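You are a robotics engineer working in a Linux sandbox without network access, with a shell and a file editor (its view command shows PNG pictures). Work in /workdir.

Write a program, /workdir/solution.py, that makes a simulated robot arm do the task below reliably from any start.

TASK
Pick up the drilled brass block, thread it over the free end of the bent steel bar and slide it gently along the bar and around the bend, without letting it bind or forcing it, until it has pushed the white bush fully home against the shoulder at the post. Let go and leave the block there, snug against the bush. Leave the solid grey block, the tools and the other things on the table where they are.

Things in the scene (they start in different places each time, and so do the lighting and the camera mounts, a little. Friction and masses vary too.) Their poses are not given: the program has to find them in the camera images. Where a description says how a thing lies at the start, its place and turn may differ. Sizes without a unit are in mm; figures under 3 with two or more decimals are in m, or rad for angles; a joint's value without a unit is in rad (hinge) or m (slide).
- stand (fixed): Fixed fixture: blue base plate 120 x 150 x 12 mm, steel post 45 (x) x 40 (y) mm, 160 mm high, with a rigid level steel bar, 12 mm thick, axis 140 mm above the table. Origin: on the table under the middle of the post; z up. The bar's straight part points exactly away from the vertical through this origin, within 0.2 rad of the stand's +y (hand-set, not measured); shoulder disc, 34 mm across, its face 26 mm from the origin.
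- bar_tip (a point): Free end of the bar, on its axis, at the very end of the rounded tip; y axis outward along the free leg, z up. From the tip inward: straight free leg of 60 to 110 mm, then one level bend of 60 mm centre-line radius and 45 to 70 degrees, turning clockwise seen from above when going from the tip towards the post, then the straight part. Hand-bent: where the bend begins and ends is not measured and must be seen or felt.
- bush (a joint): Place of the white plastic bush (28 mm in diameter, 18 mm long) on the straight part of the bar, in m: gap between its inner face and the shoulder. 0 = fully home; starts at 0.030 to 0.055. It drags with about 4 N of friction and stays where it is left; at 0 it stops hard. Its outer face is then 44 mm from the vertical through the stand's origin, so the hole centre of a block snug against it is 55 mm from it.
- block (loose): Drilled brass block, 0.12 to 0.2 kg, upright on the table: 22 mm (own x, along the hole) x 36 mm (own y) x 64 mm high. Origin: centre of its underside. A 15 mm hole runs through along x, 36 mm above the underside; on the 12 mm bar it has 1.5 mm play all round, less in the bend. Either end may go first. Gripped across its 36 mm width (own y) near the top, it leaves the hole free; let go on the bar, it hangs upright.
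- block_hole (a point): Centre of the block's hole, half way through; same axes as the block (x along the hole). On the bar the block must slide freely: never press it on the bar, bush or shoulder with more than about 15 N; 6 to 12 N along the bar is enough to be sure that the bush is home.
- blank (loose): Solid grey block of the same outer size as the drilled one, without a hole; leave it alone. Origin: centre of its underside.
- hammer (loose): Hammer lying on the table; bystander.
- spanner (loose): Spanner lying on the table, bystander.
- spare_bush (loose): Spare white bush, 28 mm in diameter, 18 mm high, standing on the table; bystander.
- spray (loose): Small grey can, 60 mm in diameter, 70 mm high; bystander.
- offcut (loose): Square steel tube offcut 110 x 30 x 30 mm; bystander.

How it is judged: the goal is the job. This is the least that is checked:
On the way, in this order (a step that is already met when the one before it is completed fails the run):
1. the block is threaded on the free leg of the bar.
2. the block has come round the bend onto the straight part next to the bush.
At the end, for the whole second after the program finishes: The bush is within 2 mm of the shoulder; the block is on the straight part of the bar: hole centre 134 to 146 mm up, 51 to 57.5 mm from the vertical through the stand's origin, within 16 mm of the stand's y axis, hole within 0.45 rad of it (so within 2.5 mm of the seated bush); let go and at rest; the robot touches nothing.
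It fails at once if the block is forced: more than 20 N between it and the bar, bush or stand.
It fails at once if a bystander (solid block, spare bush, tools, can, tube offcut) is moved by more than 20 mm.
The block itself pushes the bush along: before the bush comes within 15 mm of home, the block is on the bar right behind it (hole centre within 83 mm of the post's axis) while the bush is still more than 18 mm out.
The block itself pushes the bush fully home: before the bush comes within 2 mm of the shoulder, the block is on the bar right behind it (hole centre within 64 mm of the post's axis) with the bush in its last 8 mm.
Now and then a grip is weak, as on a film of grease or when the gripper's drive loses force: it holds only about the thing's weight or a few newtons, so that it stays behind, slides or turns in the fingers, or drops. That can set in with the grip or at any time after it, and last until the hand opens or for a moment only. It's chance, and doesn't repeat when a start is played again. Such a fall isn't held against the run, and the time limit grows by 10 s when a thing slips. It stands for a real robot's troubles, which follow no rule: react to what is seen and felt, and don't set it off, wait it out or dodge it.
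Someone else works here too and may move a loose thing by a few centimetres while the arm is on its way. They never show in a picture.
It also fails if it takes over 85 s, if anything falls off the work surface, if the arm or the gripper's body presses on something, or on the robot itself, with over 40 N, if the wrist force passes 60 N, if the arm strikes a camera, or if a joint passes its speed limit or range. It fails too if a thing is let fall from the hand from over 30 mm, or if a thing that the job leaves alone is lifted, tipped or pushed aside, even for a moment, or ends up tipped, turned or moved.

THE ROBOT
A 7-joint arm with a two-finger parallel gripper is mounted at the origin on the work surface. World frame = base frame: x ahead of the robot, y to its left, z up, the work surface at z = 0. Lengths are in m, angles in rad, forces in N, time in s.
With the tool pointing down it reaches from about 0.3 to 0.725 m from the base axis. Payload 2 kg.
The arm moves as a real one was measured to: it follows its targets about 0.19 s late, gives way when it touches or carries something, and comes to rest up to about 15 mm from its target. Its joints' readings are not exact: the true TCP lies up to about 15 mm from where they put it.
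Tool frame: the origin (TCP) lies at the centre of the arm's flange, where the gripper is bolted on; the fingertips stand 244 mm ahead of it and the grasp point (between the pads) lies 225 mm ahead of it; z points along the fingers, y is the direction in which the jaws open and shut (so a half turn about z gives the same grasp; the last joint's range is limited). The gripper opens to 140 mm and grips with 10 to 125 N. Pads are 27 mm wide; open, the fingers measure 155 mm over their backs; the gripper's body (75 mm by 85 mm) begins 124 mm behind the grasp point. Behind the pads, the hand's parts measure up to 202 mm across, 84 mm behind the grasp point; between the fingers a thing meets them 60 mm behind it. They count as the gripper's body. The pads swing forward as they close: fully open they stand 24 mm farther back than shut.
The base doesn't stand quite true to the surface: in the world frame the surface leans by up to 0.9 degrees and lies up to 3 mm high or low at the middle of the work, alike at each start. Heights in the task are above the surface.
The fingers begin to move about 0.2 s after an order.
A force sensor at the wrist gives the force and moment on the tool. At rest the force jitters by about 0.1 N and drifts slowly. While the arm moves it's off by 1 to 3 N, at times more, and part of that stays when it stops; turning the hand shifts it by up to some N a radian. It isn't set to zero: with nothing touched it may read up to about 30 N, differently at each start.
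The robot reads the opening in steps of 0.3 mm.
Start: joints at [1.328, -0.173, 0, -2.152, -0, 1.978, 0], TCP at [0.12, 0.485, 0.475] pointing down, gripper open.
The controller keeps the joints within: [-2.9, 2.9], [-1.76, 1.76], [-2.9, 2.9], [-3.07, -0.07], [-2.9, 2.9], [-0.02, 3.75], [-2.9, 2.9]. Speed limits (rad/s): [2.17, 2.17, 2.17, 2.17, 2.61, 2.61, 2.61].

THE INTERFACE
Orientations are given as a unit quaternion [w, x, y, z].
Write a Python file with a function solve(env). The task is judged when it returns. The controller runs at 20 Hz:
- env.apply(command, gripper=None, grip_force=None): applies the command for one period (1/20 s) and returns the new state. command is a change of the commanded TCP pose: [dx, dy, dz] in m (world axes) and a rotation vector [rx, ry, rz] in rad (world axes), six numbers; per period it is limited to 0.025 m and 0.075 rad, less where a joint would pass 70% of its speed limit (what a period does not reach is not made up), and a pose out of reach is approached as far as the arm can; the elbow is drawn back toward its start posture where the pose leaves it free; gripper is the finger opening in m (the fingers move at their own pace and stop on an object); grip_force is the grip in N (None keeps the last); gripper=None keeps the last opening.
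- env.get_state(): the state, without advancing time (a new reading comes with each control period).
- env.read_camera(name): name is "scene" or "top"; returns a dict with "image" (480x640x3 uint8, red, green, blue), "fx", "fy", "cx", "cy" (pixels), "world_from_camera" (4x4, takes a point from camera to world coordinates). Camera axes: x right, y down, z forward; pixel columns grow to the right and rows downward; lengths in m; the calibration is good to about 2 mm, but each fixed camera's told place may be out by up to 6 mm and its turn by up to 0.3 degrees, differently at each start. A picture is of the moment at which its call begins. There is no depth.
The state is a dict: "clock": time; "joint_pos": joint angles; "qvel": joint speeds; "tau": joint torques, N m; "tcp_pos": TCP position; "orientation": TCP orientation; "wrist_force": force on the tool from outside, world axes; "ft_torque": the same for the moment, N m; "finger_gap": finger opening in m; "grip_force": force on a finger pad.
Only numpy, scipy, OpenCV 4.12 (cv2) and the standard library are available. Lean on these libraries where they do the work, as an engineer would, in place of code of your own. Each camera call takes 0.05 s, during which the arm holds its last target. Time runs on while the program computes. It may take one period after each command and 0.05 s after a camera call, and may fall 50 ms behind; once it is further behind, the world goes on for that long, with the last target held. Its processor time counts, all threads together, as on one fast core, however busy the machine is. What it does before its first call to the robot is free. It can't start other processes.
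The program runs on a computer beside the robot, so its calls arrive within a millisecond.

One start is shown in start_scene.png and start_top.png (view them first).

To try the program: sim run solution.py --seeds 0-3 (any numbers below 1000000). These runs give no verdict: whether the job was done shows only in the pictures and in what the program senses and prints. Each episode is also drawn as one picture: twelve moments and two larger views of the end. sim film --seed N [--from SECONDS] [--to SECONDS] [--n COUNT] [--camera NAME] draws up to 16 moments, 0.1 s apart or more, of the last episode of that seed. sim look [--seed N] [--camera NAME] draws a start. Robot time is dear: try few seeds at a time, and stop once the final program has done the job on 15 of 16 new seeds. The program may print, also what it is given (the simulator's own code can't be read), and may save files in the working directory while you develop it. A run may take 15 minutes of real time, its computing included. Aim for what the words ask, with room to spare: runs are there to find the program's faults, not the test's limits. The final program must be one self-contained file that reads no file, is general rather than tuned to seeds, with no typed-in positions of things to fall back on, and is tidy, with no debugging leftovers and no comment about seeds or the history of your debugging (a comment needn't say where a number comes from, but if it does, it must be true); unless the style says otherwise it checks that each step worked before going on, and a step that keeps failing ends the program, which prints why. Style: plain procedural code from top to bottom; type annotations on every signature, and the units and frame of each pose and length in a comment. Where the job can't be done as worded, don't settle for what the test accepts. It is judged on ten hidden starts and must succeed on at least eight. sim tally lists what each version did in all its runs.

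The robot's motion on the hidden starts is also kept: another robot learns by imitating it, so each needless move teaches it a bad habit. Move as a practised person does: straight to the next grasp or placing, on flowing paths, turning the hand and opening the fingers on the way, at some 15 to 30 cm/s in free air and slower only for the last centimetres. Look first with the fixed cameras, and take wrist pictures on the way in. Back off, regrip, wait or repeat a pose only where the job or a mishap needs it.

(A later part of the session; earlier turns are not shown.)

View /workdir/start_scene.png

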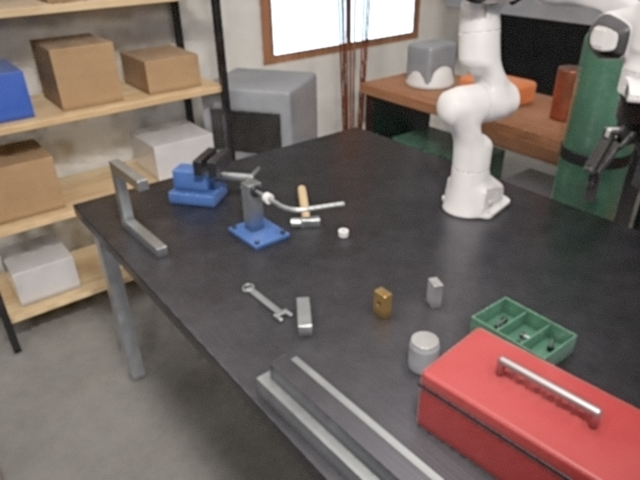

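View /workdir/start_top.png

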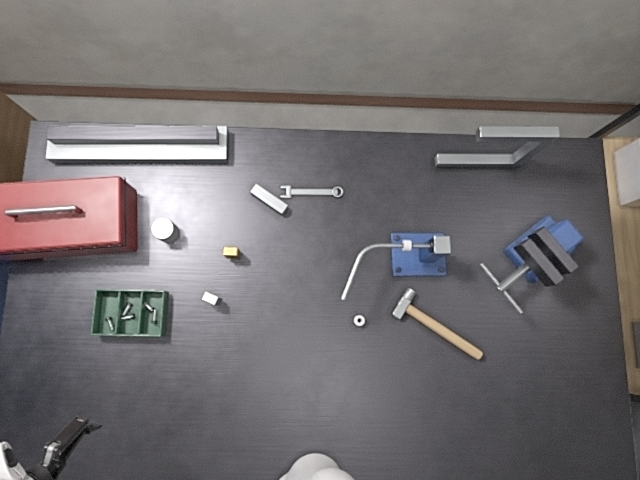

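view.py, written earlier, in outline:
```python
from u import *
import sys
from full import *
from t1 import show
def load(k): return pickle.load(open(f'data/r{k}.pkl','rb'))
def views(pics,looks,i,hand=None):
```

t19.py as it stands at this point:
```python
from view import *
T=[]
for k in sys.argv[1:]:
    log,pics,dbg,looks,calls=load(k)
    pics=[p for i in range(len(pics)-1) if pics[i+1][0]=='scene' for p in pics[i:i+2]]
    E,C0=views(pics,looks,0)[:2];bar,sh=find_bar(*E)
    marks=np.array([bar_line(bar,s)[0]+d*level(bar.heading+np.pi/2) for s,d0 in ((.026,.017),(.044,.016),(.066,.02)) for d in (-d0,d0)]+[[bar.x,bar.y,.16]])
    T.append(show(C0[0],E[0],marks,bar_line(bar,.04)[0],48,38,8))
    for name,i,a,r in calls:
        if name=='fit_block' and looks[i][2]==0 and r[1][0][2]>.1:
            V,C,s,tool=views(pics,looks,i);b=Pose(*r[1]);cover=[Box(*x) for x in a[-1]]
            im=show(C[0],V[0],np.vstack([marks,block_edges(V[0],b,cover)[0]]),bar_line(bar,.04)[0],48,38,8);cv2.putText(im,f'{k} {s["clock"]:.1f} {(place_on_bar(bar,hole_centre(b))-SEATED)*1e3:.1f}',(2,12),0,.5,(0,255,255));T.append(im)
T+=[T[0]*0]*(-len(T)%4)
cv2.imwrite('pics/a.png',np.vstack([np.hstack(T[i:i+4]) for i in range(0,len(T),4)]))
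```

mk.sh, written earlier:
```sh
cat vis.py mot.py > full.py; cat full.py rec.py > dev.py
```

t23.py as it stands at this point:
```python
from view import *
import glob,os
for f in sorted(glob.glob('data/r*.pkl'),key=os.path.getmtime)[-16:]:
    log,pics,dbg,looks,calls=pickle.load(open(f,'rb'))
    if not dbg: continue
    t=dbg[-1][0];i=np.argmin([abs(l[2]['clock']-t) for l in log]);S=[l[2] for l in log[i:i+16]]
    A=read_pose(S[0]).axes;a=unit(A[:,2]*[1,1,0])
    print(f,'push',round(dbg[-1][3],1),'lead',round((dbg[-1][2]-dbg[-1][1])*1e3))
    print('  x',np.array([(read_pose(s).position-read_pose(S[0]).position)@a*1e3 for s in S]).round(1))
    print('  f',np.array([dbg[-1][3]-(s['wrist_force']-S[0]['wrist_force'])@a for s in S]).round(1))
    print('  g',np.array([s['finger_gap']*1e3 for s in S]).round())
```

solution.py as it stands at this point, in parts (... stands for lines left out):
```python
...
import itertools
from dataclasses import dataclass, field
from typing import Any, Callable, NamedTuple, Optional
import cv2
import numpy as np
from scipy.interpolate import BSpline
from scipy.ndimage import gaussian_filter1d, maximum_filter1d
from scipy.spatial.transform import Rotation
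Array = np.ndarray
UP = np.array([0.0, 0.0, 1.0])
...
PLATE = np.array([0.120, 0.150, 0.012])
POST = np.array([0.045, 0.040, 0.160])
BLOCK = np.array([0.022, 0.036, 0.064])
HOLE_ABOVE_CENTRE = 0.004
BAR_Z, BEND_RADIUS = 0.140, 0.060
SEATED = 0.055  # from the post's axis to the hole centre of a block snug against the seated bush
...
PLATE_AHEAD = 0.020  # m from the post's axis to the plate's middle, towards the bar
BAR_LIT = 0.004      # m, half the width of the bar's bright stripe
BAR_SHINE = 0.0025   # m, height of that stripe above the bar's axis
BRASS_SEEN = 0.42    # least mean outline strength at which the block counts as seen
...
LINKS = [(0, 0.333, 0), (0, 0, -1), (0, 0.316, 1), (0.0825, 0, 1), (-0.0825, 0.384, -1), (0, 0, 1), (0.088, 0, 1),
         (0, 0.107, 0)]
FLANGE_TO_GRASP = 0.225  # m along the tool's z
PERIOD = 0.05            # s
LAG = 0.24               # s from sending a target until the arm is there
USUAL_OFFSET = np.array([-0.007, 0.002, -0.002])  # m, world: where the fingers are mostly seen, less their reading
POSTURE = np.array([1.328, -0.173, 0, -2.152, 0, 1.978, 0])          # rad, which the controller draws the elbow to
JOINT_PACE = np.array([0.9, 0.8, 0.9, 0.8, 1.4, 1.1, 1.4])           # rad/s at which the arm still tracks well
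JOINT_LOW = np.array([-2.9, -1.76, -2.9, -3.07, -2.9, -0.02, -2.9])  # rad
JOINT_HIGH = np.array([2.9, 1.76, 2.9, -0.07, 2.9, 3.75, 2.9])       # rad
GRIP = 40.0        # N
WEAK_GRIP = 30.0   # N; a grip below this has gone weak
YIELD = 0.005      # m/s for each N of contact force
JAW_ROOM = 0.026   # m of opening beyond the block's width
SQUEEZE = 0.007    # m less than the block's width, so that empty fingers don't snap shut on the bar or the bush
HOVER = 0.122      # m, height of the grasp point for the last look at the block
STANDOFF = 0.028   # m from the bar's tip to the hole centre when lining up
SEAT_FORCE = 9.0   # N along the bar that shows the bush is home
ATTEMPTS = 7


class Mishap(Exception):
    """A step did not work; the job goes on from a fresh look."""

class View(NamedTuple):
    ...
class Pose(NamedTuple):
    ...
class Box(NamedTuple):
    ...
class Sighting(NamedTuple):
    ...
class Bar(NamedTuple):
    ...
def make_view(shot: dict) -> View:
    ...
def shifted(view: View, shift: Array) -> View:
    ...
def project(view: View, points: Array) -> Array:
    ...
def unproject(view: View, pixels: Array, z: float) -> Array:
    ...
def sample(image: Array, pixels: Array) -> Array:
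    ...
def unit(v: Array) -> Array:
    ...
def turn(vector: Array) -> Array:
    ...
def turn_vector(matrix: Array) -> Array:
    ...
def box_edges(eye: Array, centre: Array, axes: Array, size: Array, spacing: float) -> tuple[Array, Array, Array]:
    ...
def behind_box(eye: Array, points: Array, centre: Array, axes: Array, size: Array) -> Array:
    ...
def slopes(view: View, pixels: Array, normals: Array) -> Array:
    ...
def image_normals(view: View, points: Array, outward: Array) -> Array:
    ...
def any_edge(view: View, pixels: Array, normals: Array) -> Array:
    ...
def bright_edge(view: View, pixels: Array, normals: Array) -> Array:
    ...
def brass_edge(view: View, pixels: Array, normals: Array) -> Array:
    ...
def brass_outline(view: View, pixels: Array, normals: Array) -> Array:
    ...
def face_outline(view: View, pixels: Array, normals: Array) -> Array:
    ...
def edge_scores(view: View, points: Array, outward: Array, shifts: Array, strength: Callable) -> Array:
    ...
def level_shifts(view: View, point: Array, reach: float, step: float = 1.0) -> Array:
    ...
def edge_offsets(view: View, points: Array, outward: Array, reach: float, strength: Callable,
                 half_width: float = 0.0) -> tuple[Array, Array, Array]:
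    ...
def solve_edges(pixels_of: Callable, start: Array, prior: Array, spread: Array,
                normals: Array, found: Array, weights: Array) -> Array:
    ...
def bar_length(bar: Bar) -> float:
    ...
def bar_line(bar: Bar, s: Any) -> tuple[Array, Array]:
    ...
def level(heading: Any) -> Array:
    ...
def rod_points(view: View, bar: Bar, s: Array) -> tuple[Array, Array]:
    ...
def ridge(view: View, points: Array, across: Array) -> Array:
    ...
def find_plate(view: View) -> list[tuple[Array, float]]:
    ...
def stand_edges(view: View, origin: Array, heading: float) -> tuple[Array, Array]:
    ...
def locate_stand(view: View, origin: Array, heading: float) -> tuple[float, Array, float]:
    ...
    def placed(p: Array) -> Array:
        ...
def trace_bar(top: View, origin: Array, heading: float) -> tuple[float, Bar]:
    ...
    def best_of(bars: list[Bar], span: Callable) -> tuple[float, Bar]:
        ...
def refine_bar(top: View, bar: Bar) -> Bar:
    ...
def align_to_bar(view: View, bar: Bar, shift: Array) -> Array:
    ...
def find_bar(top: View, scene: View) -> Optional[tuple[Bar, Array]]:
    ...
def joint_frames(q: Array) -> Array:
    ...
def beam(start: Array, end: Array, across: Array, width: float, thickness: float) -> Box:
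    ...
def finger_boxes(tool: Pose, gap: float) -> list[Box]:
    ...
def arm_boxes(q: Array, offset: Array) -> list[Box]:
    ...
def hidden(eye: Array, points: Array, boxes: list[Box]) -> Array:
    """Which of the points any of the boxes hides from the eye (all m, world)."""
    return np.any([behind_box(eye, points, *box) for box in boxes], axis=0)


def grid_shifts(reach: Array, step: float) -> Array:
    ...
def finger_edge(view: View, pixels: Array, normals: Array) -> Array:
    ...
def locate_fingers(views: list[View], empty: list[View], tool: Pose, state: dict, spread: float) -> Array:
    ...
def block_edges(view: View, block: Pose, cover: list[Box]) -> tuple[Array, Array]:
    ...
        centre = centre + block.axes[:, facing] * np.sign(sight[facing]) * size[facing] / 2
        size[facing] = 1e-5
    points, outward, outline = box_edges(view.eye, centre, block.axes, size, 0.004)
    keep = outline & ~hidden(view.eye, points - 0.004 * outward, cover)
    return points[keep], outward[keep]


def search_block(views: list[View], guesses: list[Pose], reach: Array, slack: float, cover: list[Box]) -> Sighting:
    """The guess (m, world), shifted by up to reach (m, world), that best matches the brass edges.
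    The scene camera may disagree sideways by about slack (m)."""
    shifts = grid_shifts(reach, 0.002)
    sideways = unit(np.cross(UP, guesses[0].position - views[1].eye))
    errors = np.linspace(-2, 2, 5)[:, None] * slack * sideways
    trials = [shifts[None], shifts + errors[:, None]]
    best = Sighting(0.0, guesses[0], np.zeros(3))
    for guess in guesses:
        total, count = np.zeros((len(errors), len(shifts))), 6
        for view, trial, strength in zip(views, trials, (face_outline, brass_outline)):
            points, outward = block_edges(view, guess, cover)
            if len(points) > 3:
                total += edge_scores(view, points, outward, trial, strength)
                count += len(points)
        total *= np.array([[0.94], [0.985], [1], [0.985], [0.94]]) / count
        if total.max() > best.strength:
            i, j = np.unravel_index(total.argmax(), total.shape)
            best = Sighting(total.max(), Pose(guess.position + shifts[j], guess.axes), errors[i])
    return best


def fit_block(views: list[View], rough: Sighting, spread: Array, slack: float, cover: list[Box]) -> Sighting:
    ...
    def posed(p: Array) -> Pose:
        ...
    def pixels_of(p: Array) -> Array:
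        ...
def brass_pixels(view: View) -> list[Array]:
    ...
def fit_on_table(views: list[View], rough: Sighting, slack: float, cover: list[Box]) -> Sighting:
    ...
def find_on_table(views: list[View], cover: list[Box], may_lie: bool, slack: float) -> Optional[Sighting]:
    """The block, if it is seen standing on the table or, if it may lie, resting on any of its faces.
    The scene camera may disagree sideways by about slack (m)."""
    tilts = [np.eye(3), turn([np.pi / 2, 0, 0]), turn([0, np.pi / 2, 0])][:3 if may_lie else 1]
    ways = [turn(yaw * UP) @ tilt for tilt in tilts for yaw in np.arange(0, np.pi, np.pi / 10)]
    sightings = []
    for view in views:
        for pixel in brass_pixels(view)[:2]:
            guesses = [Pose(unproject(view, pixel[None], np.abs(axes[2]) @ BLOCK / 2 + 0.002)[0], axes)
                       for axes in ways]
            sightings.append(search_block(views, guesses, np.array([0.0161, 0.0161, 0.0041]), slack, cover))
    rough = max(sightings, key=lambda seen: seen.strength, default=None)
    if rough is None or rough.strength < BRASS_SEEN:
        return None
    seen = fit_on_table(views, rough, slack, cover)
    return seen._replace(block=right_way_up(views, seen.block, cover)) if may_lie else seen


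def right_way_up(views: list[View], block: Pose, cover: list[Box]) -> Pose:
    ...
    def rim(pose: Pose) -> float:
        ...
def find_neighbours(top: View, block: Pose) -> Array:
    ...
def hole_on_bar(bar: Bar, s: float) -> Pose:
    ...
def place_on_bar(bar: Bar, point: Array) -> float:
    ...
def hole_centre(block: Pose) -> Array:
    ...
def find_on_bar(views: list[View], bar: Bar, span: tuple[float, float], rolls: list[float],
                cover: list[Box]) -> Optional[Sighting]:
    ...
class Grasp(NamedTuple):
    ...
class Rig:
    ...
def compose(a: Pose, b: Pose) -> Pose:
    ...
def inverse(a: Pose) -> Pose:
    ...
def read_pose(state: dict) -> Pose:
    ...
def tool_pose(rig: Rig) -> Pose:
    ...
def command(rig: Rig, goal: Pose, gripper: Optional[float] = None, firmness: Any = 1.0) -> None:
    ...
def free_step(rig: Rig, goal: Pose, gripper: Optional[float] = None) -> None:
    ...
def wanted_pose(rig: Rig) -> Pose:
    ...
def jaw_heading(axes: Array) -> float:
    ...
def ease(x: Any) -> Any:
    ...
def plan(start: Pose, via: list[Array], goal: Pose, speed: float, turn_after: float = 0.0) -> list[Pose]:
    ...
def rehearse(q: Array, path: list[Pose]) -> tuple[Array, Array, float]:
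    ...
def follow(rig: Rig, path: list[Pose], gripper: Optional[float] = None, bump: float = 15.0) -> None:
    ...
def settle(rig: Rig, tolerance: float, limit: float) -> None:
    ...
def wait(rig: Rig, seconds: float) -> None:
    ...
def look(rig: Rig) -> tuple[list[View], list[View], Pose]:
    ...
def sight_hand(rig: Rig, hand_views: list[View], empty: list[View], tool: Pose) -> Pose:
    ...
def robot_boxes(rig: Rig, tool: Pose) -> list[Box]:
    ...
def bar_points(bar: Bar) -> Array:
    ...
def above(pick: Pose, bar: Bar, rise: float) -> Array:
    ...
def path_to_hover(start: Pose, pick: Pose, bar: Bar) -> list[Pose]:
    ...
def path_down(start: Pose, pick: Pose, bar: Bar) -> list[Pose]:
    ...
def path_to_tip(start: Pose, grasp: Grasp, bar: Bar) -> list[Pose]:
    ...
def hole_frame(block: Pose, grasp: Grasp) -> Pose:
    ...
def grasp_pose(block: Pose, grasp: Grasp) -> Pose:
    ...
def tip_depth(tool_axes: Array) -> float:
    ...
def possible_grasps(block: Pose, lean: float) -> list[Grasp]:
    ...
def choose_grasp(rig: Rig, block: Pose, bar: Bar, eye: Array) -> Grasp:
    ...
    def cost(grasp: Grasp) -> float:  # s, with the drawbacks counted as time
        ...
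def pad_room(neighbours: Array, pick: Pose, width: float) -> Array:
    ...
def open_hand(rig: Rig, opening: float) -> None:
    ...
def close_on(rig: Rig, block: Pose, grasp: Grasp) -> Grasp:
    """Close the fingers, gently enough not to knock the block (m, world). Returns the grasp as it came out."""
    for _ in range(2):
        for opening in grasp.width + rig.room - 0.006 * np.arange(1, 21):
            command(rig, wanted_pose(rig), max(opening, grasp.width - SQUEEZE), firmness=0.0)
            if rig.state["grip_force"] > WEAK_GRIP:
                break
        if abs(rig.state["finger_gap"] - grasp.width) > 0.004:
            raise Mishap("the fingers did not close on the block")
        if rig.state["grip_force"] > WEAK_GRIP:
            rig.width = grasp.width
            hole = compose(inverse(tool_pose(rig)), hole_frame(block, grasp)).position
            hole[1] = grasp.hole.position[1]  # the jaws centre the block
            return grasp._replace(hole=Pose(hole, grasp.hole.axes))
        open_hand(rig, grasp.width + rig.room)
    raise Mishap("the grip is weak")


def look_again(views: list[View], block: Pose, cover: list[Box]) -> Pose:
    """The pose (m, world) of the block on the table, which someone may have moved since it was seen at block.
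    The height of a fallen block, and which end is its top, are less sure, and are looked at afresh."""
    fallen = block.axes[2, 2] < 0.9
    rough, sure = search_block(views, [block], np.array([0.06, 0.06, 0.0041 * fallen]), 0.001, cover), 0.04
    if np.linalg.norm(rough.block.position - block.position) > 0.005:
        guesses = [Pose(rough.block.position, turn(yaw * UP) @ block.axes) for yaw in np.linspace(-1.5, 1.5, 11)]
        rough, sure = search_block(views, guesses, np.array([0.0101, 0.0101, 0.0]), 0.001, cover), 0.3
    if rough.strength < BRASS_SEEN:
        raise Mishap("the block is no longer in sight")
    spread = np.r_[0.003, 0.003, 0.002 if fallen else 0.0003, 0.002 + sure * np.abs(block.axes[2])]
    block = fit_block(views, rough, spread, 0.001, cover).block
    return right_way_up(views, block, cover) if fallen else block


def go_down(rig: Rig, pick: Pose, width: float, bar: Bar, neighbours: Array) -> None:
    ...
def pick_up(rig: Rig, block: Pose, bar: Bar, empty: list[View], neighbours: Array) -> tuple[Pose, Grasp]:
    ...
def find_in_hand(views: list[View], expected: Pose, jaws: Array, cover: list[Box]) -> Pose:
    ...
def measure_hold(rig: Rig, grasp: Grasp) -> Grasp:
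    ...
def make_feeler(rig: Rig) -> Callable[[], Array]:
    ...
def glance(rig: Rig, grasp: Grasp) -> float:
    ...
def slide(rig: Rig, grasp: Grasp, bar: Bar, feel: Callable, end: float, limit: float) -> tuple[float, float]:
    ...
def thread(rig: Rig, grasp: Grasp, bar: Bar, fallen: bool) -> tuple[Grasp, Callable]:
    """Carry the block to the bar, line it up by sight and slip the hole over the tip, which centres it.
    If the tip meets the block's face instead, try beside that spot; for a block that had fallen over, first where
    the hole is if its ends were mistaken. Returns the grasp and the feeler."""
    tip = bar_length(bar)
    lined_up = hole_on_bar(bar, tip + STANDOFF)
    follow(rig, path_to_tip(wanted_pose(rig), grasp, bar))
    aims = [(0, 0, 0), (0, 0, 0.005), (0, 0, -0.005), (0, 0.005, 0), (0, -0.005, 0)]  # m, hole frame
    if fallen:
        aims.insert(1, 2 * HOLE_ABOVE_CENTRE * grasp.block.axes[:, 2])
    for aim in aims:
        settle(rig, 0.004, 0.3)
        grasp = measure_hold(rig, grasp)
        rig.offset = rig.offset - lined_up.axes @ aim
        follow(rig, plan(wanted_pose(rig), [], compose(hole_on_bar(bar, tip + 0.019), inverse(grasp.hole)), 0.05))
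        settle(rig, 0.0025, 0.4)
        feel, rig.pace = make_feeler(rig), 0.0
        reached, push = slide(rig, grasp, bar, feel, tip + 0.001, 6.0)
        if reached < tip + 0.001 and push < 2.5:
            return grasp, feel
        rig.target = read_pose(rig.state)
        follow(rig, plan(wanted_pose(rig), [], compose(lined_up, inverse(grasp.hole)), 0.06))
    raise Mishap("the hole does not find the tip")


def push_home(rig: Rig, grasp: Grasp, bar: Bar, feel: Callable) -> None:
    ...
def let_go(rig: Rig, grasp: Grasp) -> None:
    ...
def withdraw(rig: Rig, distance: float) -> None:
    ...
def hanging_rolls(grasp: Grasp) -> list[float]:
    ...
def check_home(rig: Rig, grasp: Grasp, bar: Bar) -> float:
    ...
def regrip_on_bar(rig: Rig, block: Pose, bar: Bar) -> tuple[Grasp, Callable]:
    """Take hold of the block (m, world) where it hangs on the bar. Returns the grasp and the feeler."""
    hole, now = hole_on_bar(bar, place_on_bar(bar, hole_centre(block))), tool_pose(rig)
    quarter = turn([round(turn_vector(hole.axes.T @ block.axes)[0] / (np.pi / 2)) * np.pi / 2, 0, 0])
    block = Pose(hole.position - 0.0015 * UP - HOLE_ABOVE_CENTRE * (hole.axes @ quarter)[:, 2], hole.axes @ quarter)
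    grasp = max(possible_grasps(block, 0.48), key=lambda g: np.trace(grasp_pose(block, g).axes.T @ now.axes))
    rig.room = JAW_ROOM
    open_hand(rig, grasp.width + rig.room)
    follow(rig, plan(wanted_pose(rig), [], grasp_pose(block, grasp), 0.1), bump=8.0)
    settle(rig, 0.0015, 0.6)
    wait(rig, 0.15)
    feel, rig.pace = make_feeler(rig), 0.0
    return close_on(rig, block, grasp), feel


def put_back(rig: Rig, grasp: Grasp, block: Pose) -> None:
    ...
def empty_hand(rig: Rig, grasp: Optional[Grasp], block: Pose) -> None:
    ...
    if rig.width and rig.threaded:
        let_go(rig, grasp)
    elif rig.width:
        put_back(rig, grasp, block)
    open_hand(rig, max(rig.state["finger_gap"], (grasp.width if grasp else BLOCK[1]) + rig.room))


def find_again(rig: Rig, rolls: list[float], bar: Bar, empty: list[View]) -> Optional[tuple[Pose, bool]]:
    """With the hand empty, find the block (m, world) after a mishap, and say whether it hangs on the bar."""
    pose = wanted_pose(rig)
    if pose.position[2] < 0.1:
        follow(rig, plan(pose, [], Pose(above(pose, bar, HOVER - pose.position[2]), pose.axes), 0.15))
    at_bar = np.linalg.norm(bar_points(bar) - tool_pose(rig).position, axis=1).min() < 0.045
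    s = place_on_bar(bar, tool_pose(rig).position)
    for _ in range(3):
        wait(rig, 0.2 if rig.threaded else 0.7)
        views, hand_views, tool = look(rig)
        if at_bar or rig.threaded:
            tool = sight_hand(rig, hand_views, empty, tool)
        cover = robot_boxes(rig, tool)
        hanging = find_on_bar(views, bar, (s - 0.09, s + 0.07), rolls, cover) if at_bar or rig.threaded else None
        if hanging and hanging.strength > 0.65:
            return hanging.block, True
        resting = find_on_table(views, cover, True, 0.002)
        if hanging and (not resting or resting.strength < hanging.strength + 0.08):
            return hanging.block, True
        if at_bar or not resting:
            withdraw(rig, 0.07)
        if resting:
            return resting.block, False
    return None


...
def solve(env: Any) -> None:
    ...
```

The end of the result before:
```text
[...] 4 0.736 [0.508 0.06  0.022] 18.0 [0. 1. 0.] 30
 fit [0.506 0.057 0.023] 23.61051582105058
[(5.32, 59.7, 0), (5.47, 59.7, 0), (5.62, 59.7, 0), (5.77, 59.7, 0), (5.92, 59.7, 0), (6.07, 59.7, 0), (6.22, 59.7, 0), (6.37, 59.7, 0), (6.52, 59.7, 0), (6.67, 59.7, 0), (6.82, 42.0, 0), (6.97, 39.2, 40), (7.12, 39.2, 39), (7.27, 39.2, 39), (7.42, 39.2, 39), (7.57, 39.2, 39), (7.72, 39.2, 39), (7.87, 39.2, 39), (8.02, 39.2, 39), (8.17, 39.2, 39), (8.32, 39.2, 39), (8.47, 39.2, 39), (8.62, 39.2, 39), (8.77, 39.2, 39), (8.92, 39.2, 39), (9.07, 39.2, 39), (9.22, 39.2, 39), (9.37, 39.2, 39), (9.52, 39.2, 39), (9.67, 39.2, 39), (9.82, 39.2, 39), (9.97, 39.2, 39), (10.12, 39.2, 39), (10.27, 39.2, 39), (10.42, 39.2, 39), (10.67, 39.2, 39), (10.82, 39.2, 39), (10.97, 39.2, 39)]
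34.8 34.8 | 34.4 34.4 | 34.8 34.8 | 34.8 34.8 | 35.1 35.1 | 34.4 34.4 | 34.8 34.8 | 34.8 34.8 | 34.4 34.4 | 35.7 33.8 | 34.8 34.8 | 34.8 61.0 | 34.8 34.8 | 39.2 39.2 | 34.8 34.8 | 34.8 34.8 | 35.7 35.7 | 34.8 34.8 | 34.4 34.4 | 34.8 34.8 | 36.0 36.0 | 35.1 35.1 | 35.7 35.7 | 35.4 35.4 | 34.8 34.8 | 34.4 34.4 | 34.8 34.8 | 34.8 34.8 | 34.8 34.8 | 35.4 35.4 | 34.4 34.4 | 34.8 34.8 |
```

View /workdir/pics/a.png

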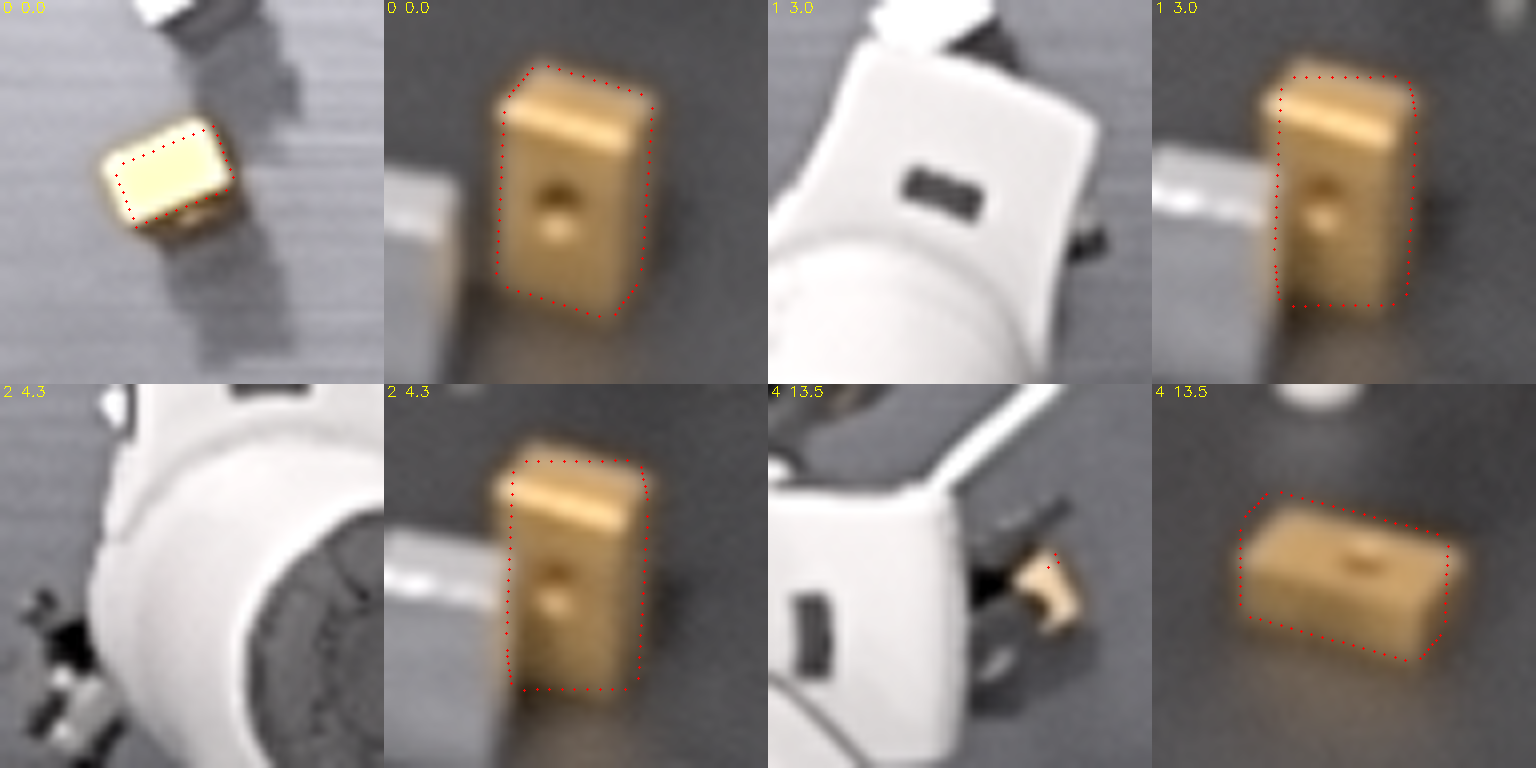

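```bash
cd /workdir && cat > t26.py <<'EOF'
from view import *
import glob
for f in sorted(glob.glob('data/r*.pkl')):
    try:
        log,pics,dbg,looks,calls=pickle.load(open(f,'rb'))
        c=[c for c in calls if c[0]=='fit_block']
        b=Pose(*c[0][3][1]); b2=Pose(*c[1][3][1])
    except Exception as e: continue
    if np.linalg.norm(b.position-b2.position)>.008:
        top=make_view(pics[2][2]);n=len(block_edges(top,b2,[Box(*x) for x in c[1][2][-1]])[0])
        print(f,(b2.position-b.position)*1e3//1,np.degrees(turn_vector(b2.axes@b.axes.T))[2].round(1),'top pts',n,[round(float(x[3][0]),2) for x in calls if x[0]=='search_block' and x[1]==1])
log,pics,dbg,looks,calls=load('2531747')
pics=[p for i in range(len(pics)-1) if pics[i+1][0]=='scene' for p in pics[i:i+2]]
V,C,s,tool=views(pics,looks,5);cover=[Box(*x) for x in [c for c in calls if c[0]=='fit_block' and c[1]==5][0][2][-1]]
print(find_on_table(V,cover,True,.002))
EOF
python3 t26.py; python3 t19.py 1025223 661337;  python3 -c "
import numpy as np;np.set_printoptions(linewidth=200);exec(open('t23.py').read().replace('[-16:]','[-2:]').replace('i+16','i+20'))
for k in ('1025223','661337'): print(np.array(load(k)[2])[-30::2,:8]*[1,1e3,1e3,1,1,1,1,1])"; sim film --seed 121 --from 3.5 --to 11 --n 16 --camera scene
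```

View /workdir/pics/a.png

View /workdir/pics/film_92_121.png

```text
data/r1025223.pkl [-1. 14. -1.] -3.3 top pts 29 [0.65, 0.59]
data/r1452100.pkl [-25.   7.   0.] -0.6 top pts 27 [0.72, 0.73]
data/r1555666.pkl [-22.  15.  -1.] -1.4 top pts 34 [0.84, 0.87]
data/r1897811.pkl [21. 17. -1.] 4.3 top pts 10 [0.77, 0.74]
data/r2531747.pkl [16. -5. -1.] 29.9 top pts 0 [0.81, 0.84]
data/r269605.pkl [-33. -16.   0.] -0.0 top pts 27 [0.66, 0.74]
data/r29338.pkl [ 9. 13. -1.] 0.8 top pts 34 [0.61, 0.65]
data/r353926.pkl [-18. -28.  -1.] 11.0 top pts 1 [0.86, 0.88]
data/r54465.pkl [ 15. -10.   0.] 0.8 top pts 34 [1.77, 5.48, 5.42]
data/r647790.pkl [-26.  -6.  -1.] 1.4 top pts 0 [0.92, 0.95]
data/r659980.pkl [-14.  21.   2.] -0.2 top pts 15 [1.68, 5.16, 5.02]
data/r726815.pkl [-20. -11.  -1.] 1.2 top pts 26 [0.82, 0.85]
data/r778724.pkl [30. 16. -1.] 0.0 top pts 30 [0.83, 0.86]
data/r802009.pkl [20. -3.  0.] 1.0 top pts 20 [0.86, 0.89]
Sighting(strength=np.float64(0.8115191850505892), block=Pose(position=array([0.497, 0.05 , 0.013]), axes=array([[-0.   , -0.912, -0.41 ],
       [ 0.   , -0.41 ,  0.912],
       [-1.   ,  0.   ,  0.   ]])), slack=array([ 0., -0.,  0.]))
data/r1025223.pkl push 8.4 lead 26
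  x [ 0.   0.  -0.1 -0.4 -0.6 -0.7 -0.7 -0.7 -0.7 -0.1  1.3  2.9  4.1  4.3  3.3  1.6 -0.5 -3.  -5.5 -8.4]
  f [ 8.4  8.3  7.4  4.2  2.5  1.8  1.6  1.7  1.8 -0.4 -0.2 -0.2 -1.3 -1.1 -1.  -1.  -1.5 -1.9 -1.9 -0.9]
  g [35. 35. 35. 35. 35. 35. 35. 35. 35. 45. 57. 62. 62. 62. 62. 62. 62. 62. 62. 62.]
data/r2531747.pkl push 8.5 lead 29
  x [ 0.   0.   0.  -0.2 -0.4 -0.5 -0.5 -0.5 -0.5  0.4  2.2  3.9  5.1  5.1  4.6  4.   3.1  1.6 -1.  -4.8]
  f [ 8.5  8.3  8.5  5.9  3.7  3.3  3.1  2.9  3.1 -0.7 -0.9 -1.2 -1.4 -0.5 -0.6 -0.7 -1.4 -1.6 -1.  -0.6]
  g [34. 34. 34. 34. 34. 34. 34. 34. 34. 44. 56. 62. 62. 62. 62. 62. 62. 62. 62. 62.]
[[16.167 45.322 61.4    3.331 -0.121 -0.553  0.016  0.018]
 [16.267 43.722 59.2    3.431 -0.264 -0.437  0.016  0.036]
 [16.367 42.122 57.2    3.323 -0.18  -0.362  0.016  0.048]
 [16.467 40.522 55.6    3.988 -0.014 -0.791  0.016  0.059]
 [16.567 38.922 54.2    3.883  0.058 -0.146  0.016  0.068]
 [16.667 37.322 52.6    3.75   0.031  0.13   0.016  0.072]
 [16.767 35.722 51.2    3.722  0.065  0.33   0.016  0.075]
 [16.867 34.122 51.     5.154 -0.211  1.165  0.016  0.083]
 [16.967 32.522 51.     5.681 -0.228  1.537  0.016  0.101]
 [17.067 30.922 51.     6.19  -0.398  1.324  0.016  0.112]
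 [17.167 29.322 51.     6.6   -0.423  1.297  0.016  0.119]
 [17.267 27.797 50.8    7.181 -0.455  1.268  0.015  0.124]
 [17.367 26.62  50.8    7.601 -0.419  1.307  0.011  0.127]
 [17.467 25.757 50.8    8.013 -0.521  1.289  0.007  0.128]
 [17.567 25.121 50.8    8.41  -0.538  0.913  0.006  0.125]]
[[15.075 49.383 67.8    5.543  0.174  1.169  0.024 -0.09 ]
 [15.175 47.224 65.4    5.477  0.293  0.723  0.021 -0.098]
 [15.275 45.404 63.2    5.132  0.457  0.574  0.017 -0.105]
 [15.375 43.8   61.4    5.01  -0.016  0.438  0.016 -0.112]
 [15.475 42.2   59.8    4.829 -0.137  0.897  0.016 -0.119]
 [15.575 40.6   58.6    5.017 -0.066  0.815  0.016 -0.124]
 [15.675 39.    57.4    5.136  0.374  0.674  0.016 -0.128]
 [15.775 37.4   56.2    4.938  0.531  1.061  0.016 -0.133]
 [15.875 35.8   55.     5.558 -0.12   1.762  0.016 -0.138]
 [15.975 34.2   55.     6.561 -0.458  1.293  0.016 -0.132]
 [16.075 32.664 55.     7.022 -0.535  1.495  0.015 -0.117]
 [16.175 31.301 55.     7.122 -0.499  1.335  0.013 -0.095]
 [16.275 30.085 54.8    7.604 -0.483  1.265  0.011 -0.078]
 [16.375 29.186 54.8    7.945 -0.513  1.279  0.008 -0.063]
 [16.475 28.518 54.8    8.206 -0.365  1.212  0.006 -0.053]]
picture: /workdir/pics/part_5_121.png
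```

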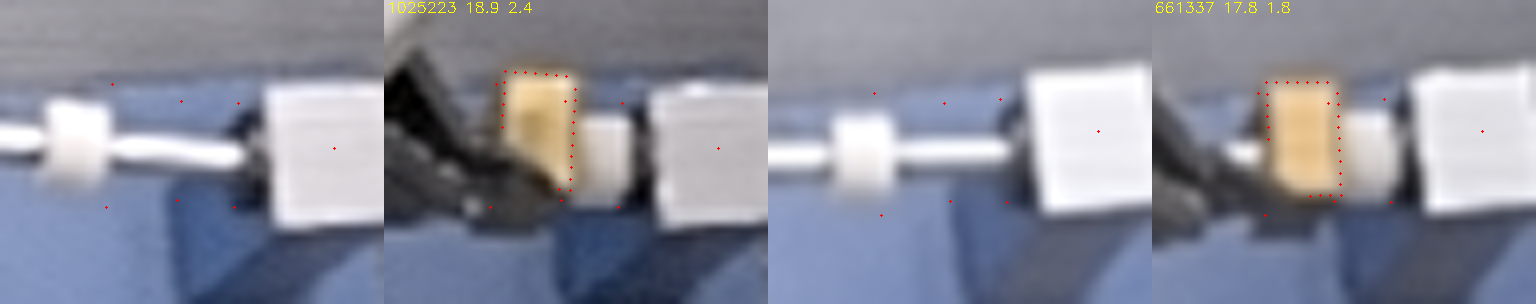

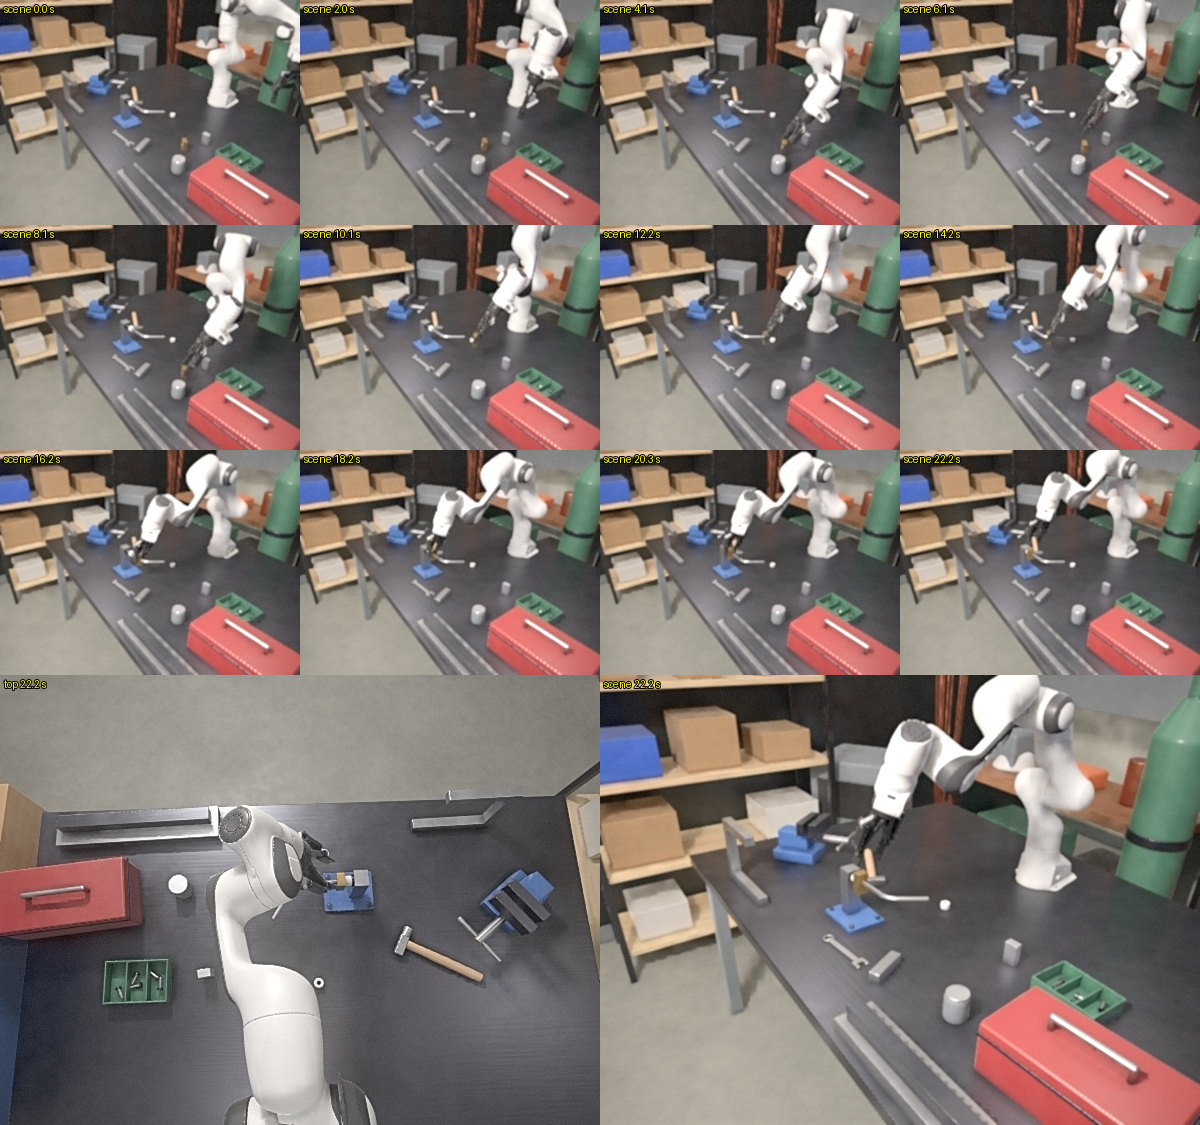

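```bash
cd /workdir && for s in 120 121 122 123 124 125; do sim look --seed $s --camera top; done; python3 - <<'EOF'
import cv2,glob,numpy as np,os
L=sorted(glob.glob('pics/look*'),key=os.path.getmtime)[-6:];print(L)
T=[]
for s,l in zip(range(120,126),L):
    a=cv2.imread(f'pics/film_92_{s}.png')[675:,:600];b=cv2.resize(cv2.imread(l),(600,450),interpolation=cv2.INTER_AREA)
    d=cv2.GaussianBlur(a.astype(np.float32)-b,(0,0),.7)*2+128
    t=cv2.resize(np.uint8(np.clip(d,0,255))[130:360,130:480],None,fx=1.5,fy=1.5);cv2.putText(t,str(s),(3,15),0,.55,(0,255,255),2);T.append(t)
cv2.imwrite('pics/a.png',np.vstack([np.hstack(T[:3]),np.hstack(T[3:])]))
EOF
```

View /workdir/pics/a.png

```text
picture: /workdir/pics/look_2.png
picture: /workdir/pics/look_3.png
picture: /workdir/pics/look_4.png
picture: /workdir/pics/look_5.png
picture: /workdir/pics/look_6.png
picture: /workdir/pics/look_7.png
['pics/look_2.png', 'pics/look_3.png', 'pics/look_4.png', 'pics/look_5.png', 'pics/look_6.png', 'pics/look_7.png']
```

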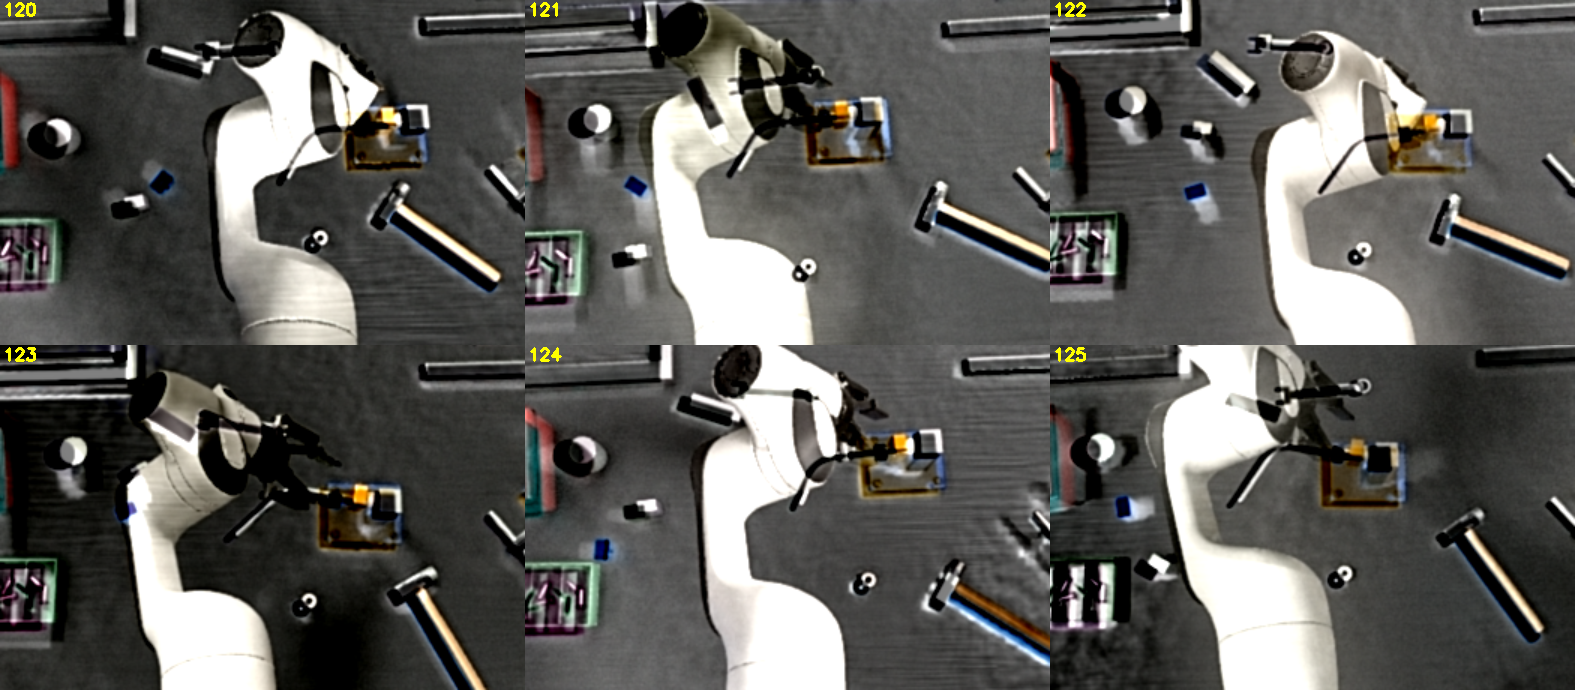

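```bash
cd /workdir && cp vis.py vis_c.py && cp mot.py mot_c.py && python3 - <<'EOF'
def edit(f, pairs):
    s=open(f).read()
    for a,b in pairs:
        assert s.count(a)==1,(a,s.count(a))
        s=s.replace(a,b)
    open(f,'w').write(s)
edit('vis.py',[('def search_block(', '''def in_view(view: View, block: Pose, cover: list[Box]) -> bool:
    """Whether cover leaves most of the outline of the block (m, world) in view."""
    return len(block_edges(view, block, cover)[0]) > 0.5 * len(block_edges(view, block, [])[0])


def search_block('''),
("    return np.any([behind_box(eye, points, *box) for box in boxes], axis=0)",
 "    return np.any([np.zeros(len(points), bool)] + [behind_box(eye, points, *box) for box in boxes], axis=0)"),
("SEAT_FORCE = 9.0 ","WELL_ON = 0.014    # m past the tip, from where the block would stay on the bar if let go\nSEAT_FORCE = 9.0 ")])
edit('mot.py',[
("""        if rig.state["grip_force"] > WEAK_GRIP:
            rig.width = grasp.width
""","""        if rig.state["grip_force"] > WEAK_GRIP:
            if rig.state["finger_gap"] > grasp.width + 0.001:
                raise Mishap("the block sits askew in the fingers")
            rig.width = grasp.width
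"""),
("""    The height of a fallen block, and which end is its top, are less sure, and are looked at afresh.\"\"\"
""","""    Only the top camera can tell that it was turned as well. The height of a fallen block, and which end is its top,
    are less sure, and are looked at afresh.\"\"\"
"""),
("""    rough, sure = search_block(views, [block], np.array([0.06, 0.06, 0.0041 * fallen]), 0.001, cover), 0.04
    if np.linalg.norm(rough.block.position - block.position) > 0.005:
        guesses = [Pose(rough.block.position, turn(yaw * UP) @ block.axes) for yaw in np.linspace(-1.5, 1.5, 11)]
        rough, sure = search_block(views, guesses, np.array([0.0101, 0.0101, 0.0]), 0.001, cover), 0.3
""","""    rough = search_block(views, [block], np.array([0.06, 0.06, 0.0041 * fallen]), 0.001, cover)
    yaw_spread = 0.04 if in_view(views[0], rough.block, cover) else 0.005  # rad
    if np.linalg.norm(rough.block.position - block.position) > 0.005 and in_view(views[0], rough.block, cover):
        straight, turned = (search_block(views, [Pose(rough.block.position, turn(yaw * UP) @ block.axes) for yaw in yaws],
                                         np.array([0.0101, 0.0101, 0.0]), 0.001, cover)
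                            for yaws in ([0.0], np.linspace(-1.5, 1.5, 10)))
        if turned.strength > straight.strength + 0.03:
            rough, yaw_spread = turned, 0.3
""".replace("""        straight, turned = (search_block(views, [Pose(rough.block.position, turn(yaw * UP) @ block.axes) for yaw in yaws],
                                         np.array([0.0101, 0.0101, 0.0]), 0.001, cover)
                            for yaws in ([0.0], np.linspace(-1.5, 1.5, 10)))
        if turned.strength > straight.strength + 0.03:
""","""        guesses = [Pose(rough.block.position, turn(yaw * UP) @ block.axes) for yaw in np.linspace(-1.5, 1.5, 11)]
        rough, yaw_spread = search_block(views, guesses, np.array([0.0101, 0.0101, 0.0]), 0.001, cover), 0.3
""").replace("            rough, yaw_spread = turned, 0.3\n","")),
("0.002 + sure * np.abs","0.002 + yaw_spread * np.abs"),
("slide(rig, grasp, bar, feel, tip + 0.001, 6.0)","slide(rig, grasp, bar, feel, tip - WELL_ON, 6.0)"),
("        if reached < tip + 0.001 and push < 2.5:","        if reached < tip - WELL_ON and push < 4.0:"),
("""    follow(rig, plan(wanted_pose(rig), [], grasp_pose(block, grasp), 0.1), bump=8.0)
""","""    goal = grasp_pose(block, grasp)
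    behind = goal.position - 0.8 * max((goal.position - now.position) @ goal.axes[:, 2], 0) * goal.axes[:, 2]
    follow(rig, plan(wanted_pose(rig), [behind], goal, 0.1), bump=8.0)
"""),
('def find_again(','''def stand_clear(rig: Rig, spot: Array, eye: Array) -> None:
    """Draw the hand up above the stand, and aside so that the camera at eye sees round a spot (both m, world)."""
    pose, around = wanted_pose(rig), spot + grid_shifts(np.array([0.041, 0.041, 0.0]), 0.04)
    rise = max(0.22 - pose.position[2], 0) * pose.axes[:, 2] / pose.axes[2, 2]
    paths = [plan(pose, [pose.position + 0.7 * rise, pose.position + rise],
                  Pose(pose.position + rise + aside, pose.axes), 0.25)
             for aside in grid_shifts(np.array([0.101, 0.101, 0.0]), 0.1)]

    def cost(path: list[Pose]) -> float:  # s, with the drawbacks counted as time
        q, periods, strain = rehearse(rig.state["joint_pos"], path)
        cover = arm_boxes(q, rig.offset) + finger_boxes(path[-1], rig.state["finger_gap"])
        return periods.sum() * PERIOD + 40 * strain + 10 * hidden(eye, around, cover).mean()

    follow(rig, min(paths, key=cost))


def find_again('''),
("""    s = place_on_bar(bar, tool_pose(rig).position)
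    for _ in range(3):
""","""    s, below = place_on_bar(bar, tool_pose(rig).position), tool_pose(rig).position * [1, 1, 0]
    for attempt in range(3):
"""),
("""        if at_bar or not resting:
            withdraw(rig, 0.07)
        if resting:
            return resting.block, False
""","""        if resting and (attempt == 2 or in_view(views[0], resting.block, cover)):
            if at_bar and attempt == 0:
                withdraw(rig, 0.07)
            return resting.block, False
        stand_clear(rig, resting.block.position if resting else below, views[0].eye)
"""),
("""and say whether it hangs on the bar.\"\"\"""","""and say whether it hangs on the bar.
    How it rests on the table is only sure once the top camera sees it.\"\"\""""),
])
EOF
sh mk.sh; grep -n -A16 "^def look_again" mot.py; cat fault.py; python3 tidy.py; awk 'length>120{print FILENAME": "FNR}' solution.py
```

```text
322:def look_again(views: list[View], block: Pose, cover: list[Box]) -> Pose:
323-    """The pose (m, world) of the block on the table, which someone may have moved since it was seen at block.
324-    Only the top camera can tell that it was turned as well. The height of a fallen block, and which end is its top,
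325-    are less sure, and are looked at afresh."""
326-    fallen = block.axes[2, 2] < 0.9
327-    rough = search_block(views, [block], np.array([0.06, 0.06, 0.0041 * fallen]), 0.001, cover)
328-    yaw_spread = 0.04 if in_view(views[0], rough.block, cover) else 0.005  # rad
329-    if np.linalg.norm(rough.block.position - block.position) > 0.005 and in_view(views[0], rough.block, cover):
330-        guesses = [Pose(rough.block.position, turn(yaw * UP) @ block.axes) for yaw in np.linspace(-1.5, 1.5, 11)]
331-        rough, yaw_spread = search_block(views, guesses, np.array([0.0101, 0.0101, 0.0]), 0.001, cover), 0.3
332-    if rough.strength < BRASS_SEEN:
333-        raise Mishap("the block is no longer in sight")
334-    spread = np.r_[0.003, 0.003, 0.002 if fallen else 0.0003, 0.002 + yaw_spread * np.abs(block.axes[2])]
335-    block = fit_block(views, rough, spread, 0.001, cover).block
336-    return right_way_up(views, block, cover) if fallen else block
337-
338-

import os
_mode=open('mode.txt').read().split()
_f={'n':0,'fired':False,'on':False}
_command=command
_oh=open_hand
def open_hand(rig,o):
    _f['on']=False; return _oh(rig,o)
_apply=_Env.apply
def _ap(s,c,g=None,f=None):
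    if _f['on']:
        _f['n']+=1; g=0.038 if (_f['mode']=='bar' or _f['n']<(16 if _f['mode']=='lift' else 8)) else 0.029
    st=_apply(s,c,g,f)
    if _f['on']: st=dict(st,grip_force=40.)
    return st
_Env.apply=_ap
_mh=measure_hold
def measure_hold(rig,grasp):
    g=_mh(rig,grasp)
    if _f['mode']=='aim': rig.offset=rig.offset+[0,0,.008]
    if _f['mode']=='back' and not _f['fired']: _f['fired']=True; raise Mishap('TEST')
    return g
def command(rig,goal,gripper=None,firmness=1.0):
    if 'mode' not in _f:
        _f['mode']=_mode[0]; open('mode.txt','w').write(' '.join(_mode[1:])); print('MODE',_f['mode'])
    m=_f['mode'];p=tool_pose(rig).position
    if not _f['fired'] and rig.width:
        if (m=='lift') or (m=='drop' and p[2]>.15 and p[1]<.17) or (m=='bar' and rig.threaded and DBG[-1][2]<.12) or (m=='tip' and DBG and len(DBG)==2):
            _f['fired']=_f['on']=True; print('FIRED',rig.state['clock'])
    _command(rig,goal,gripper,firmness)
```

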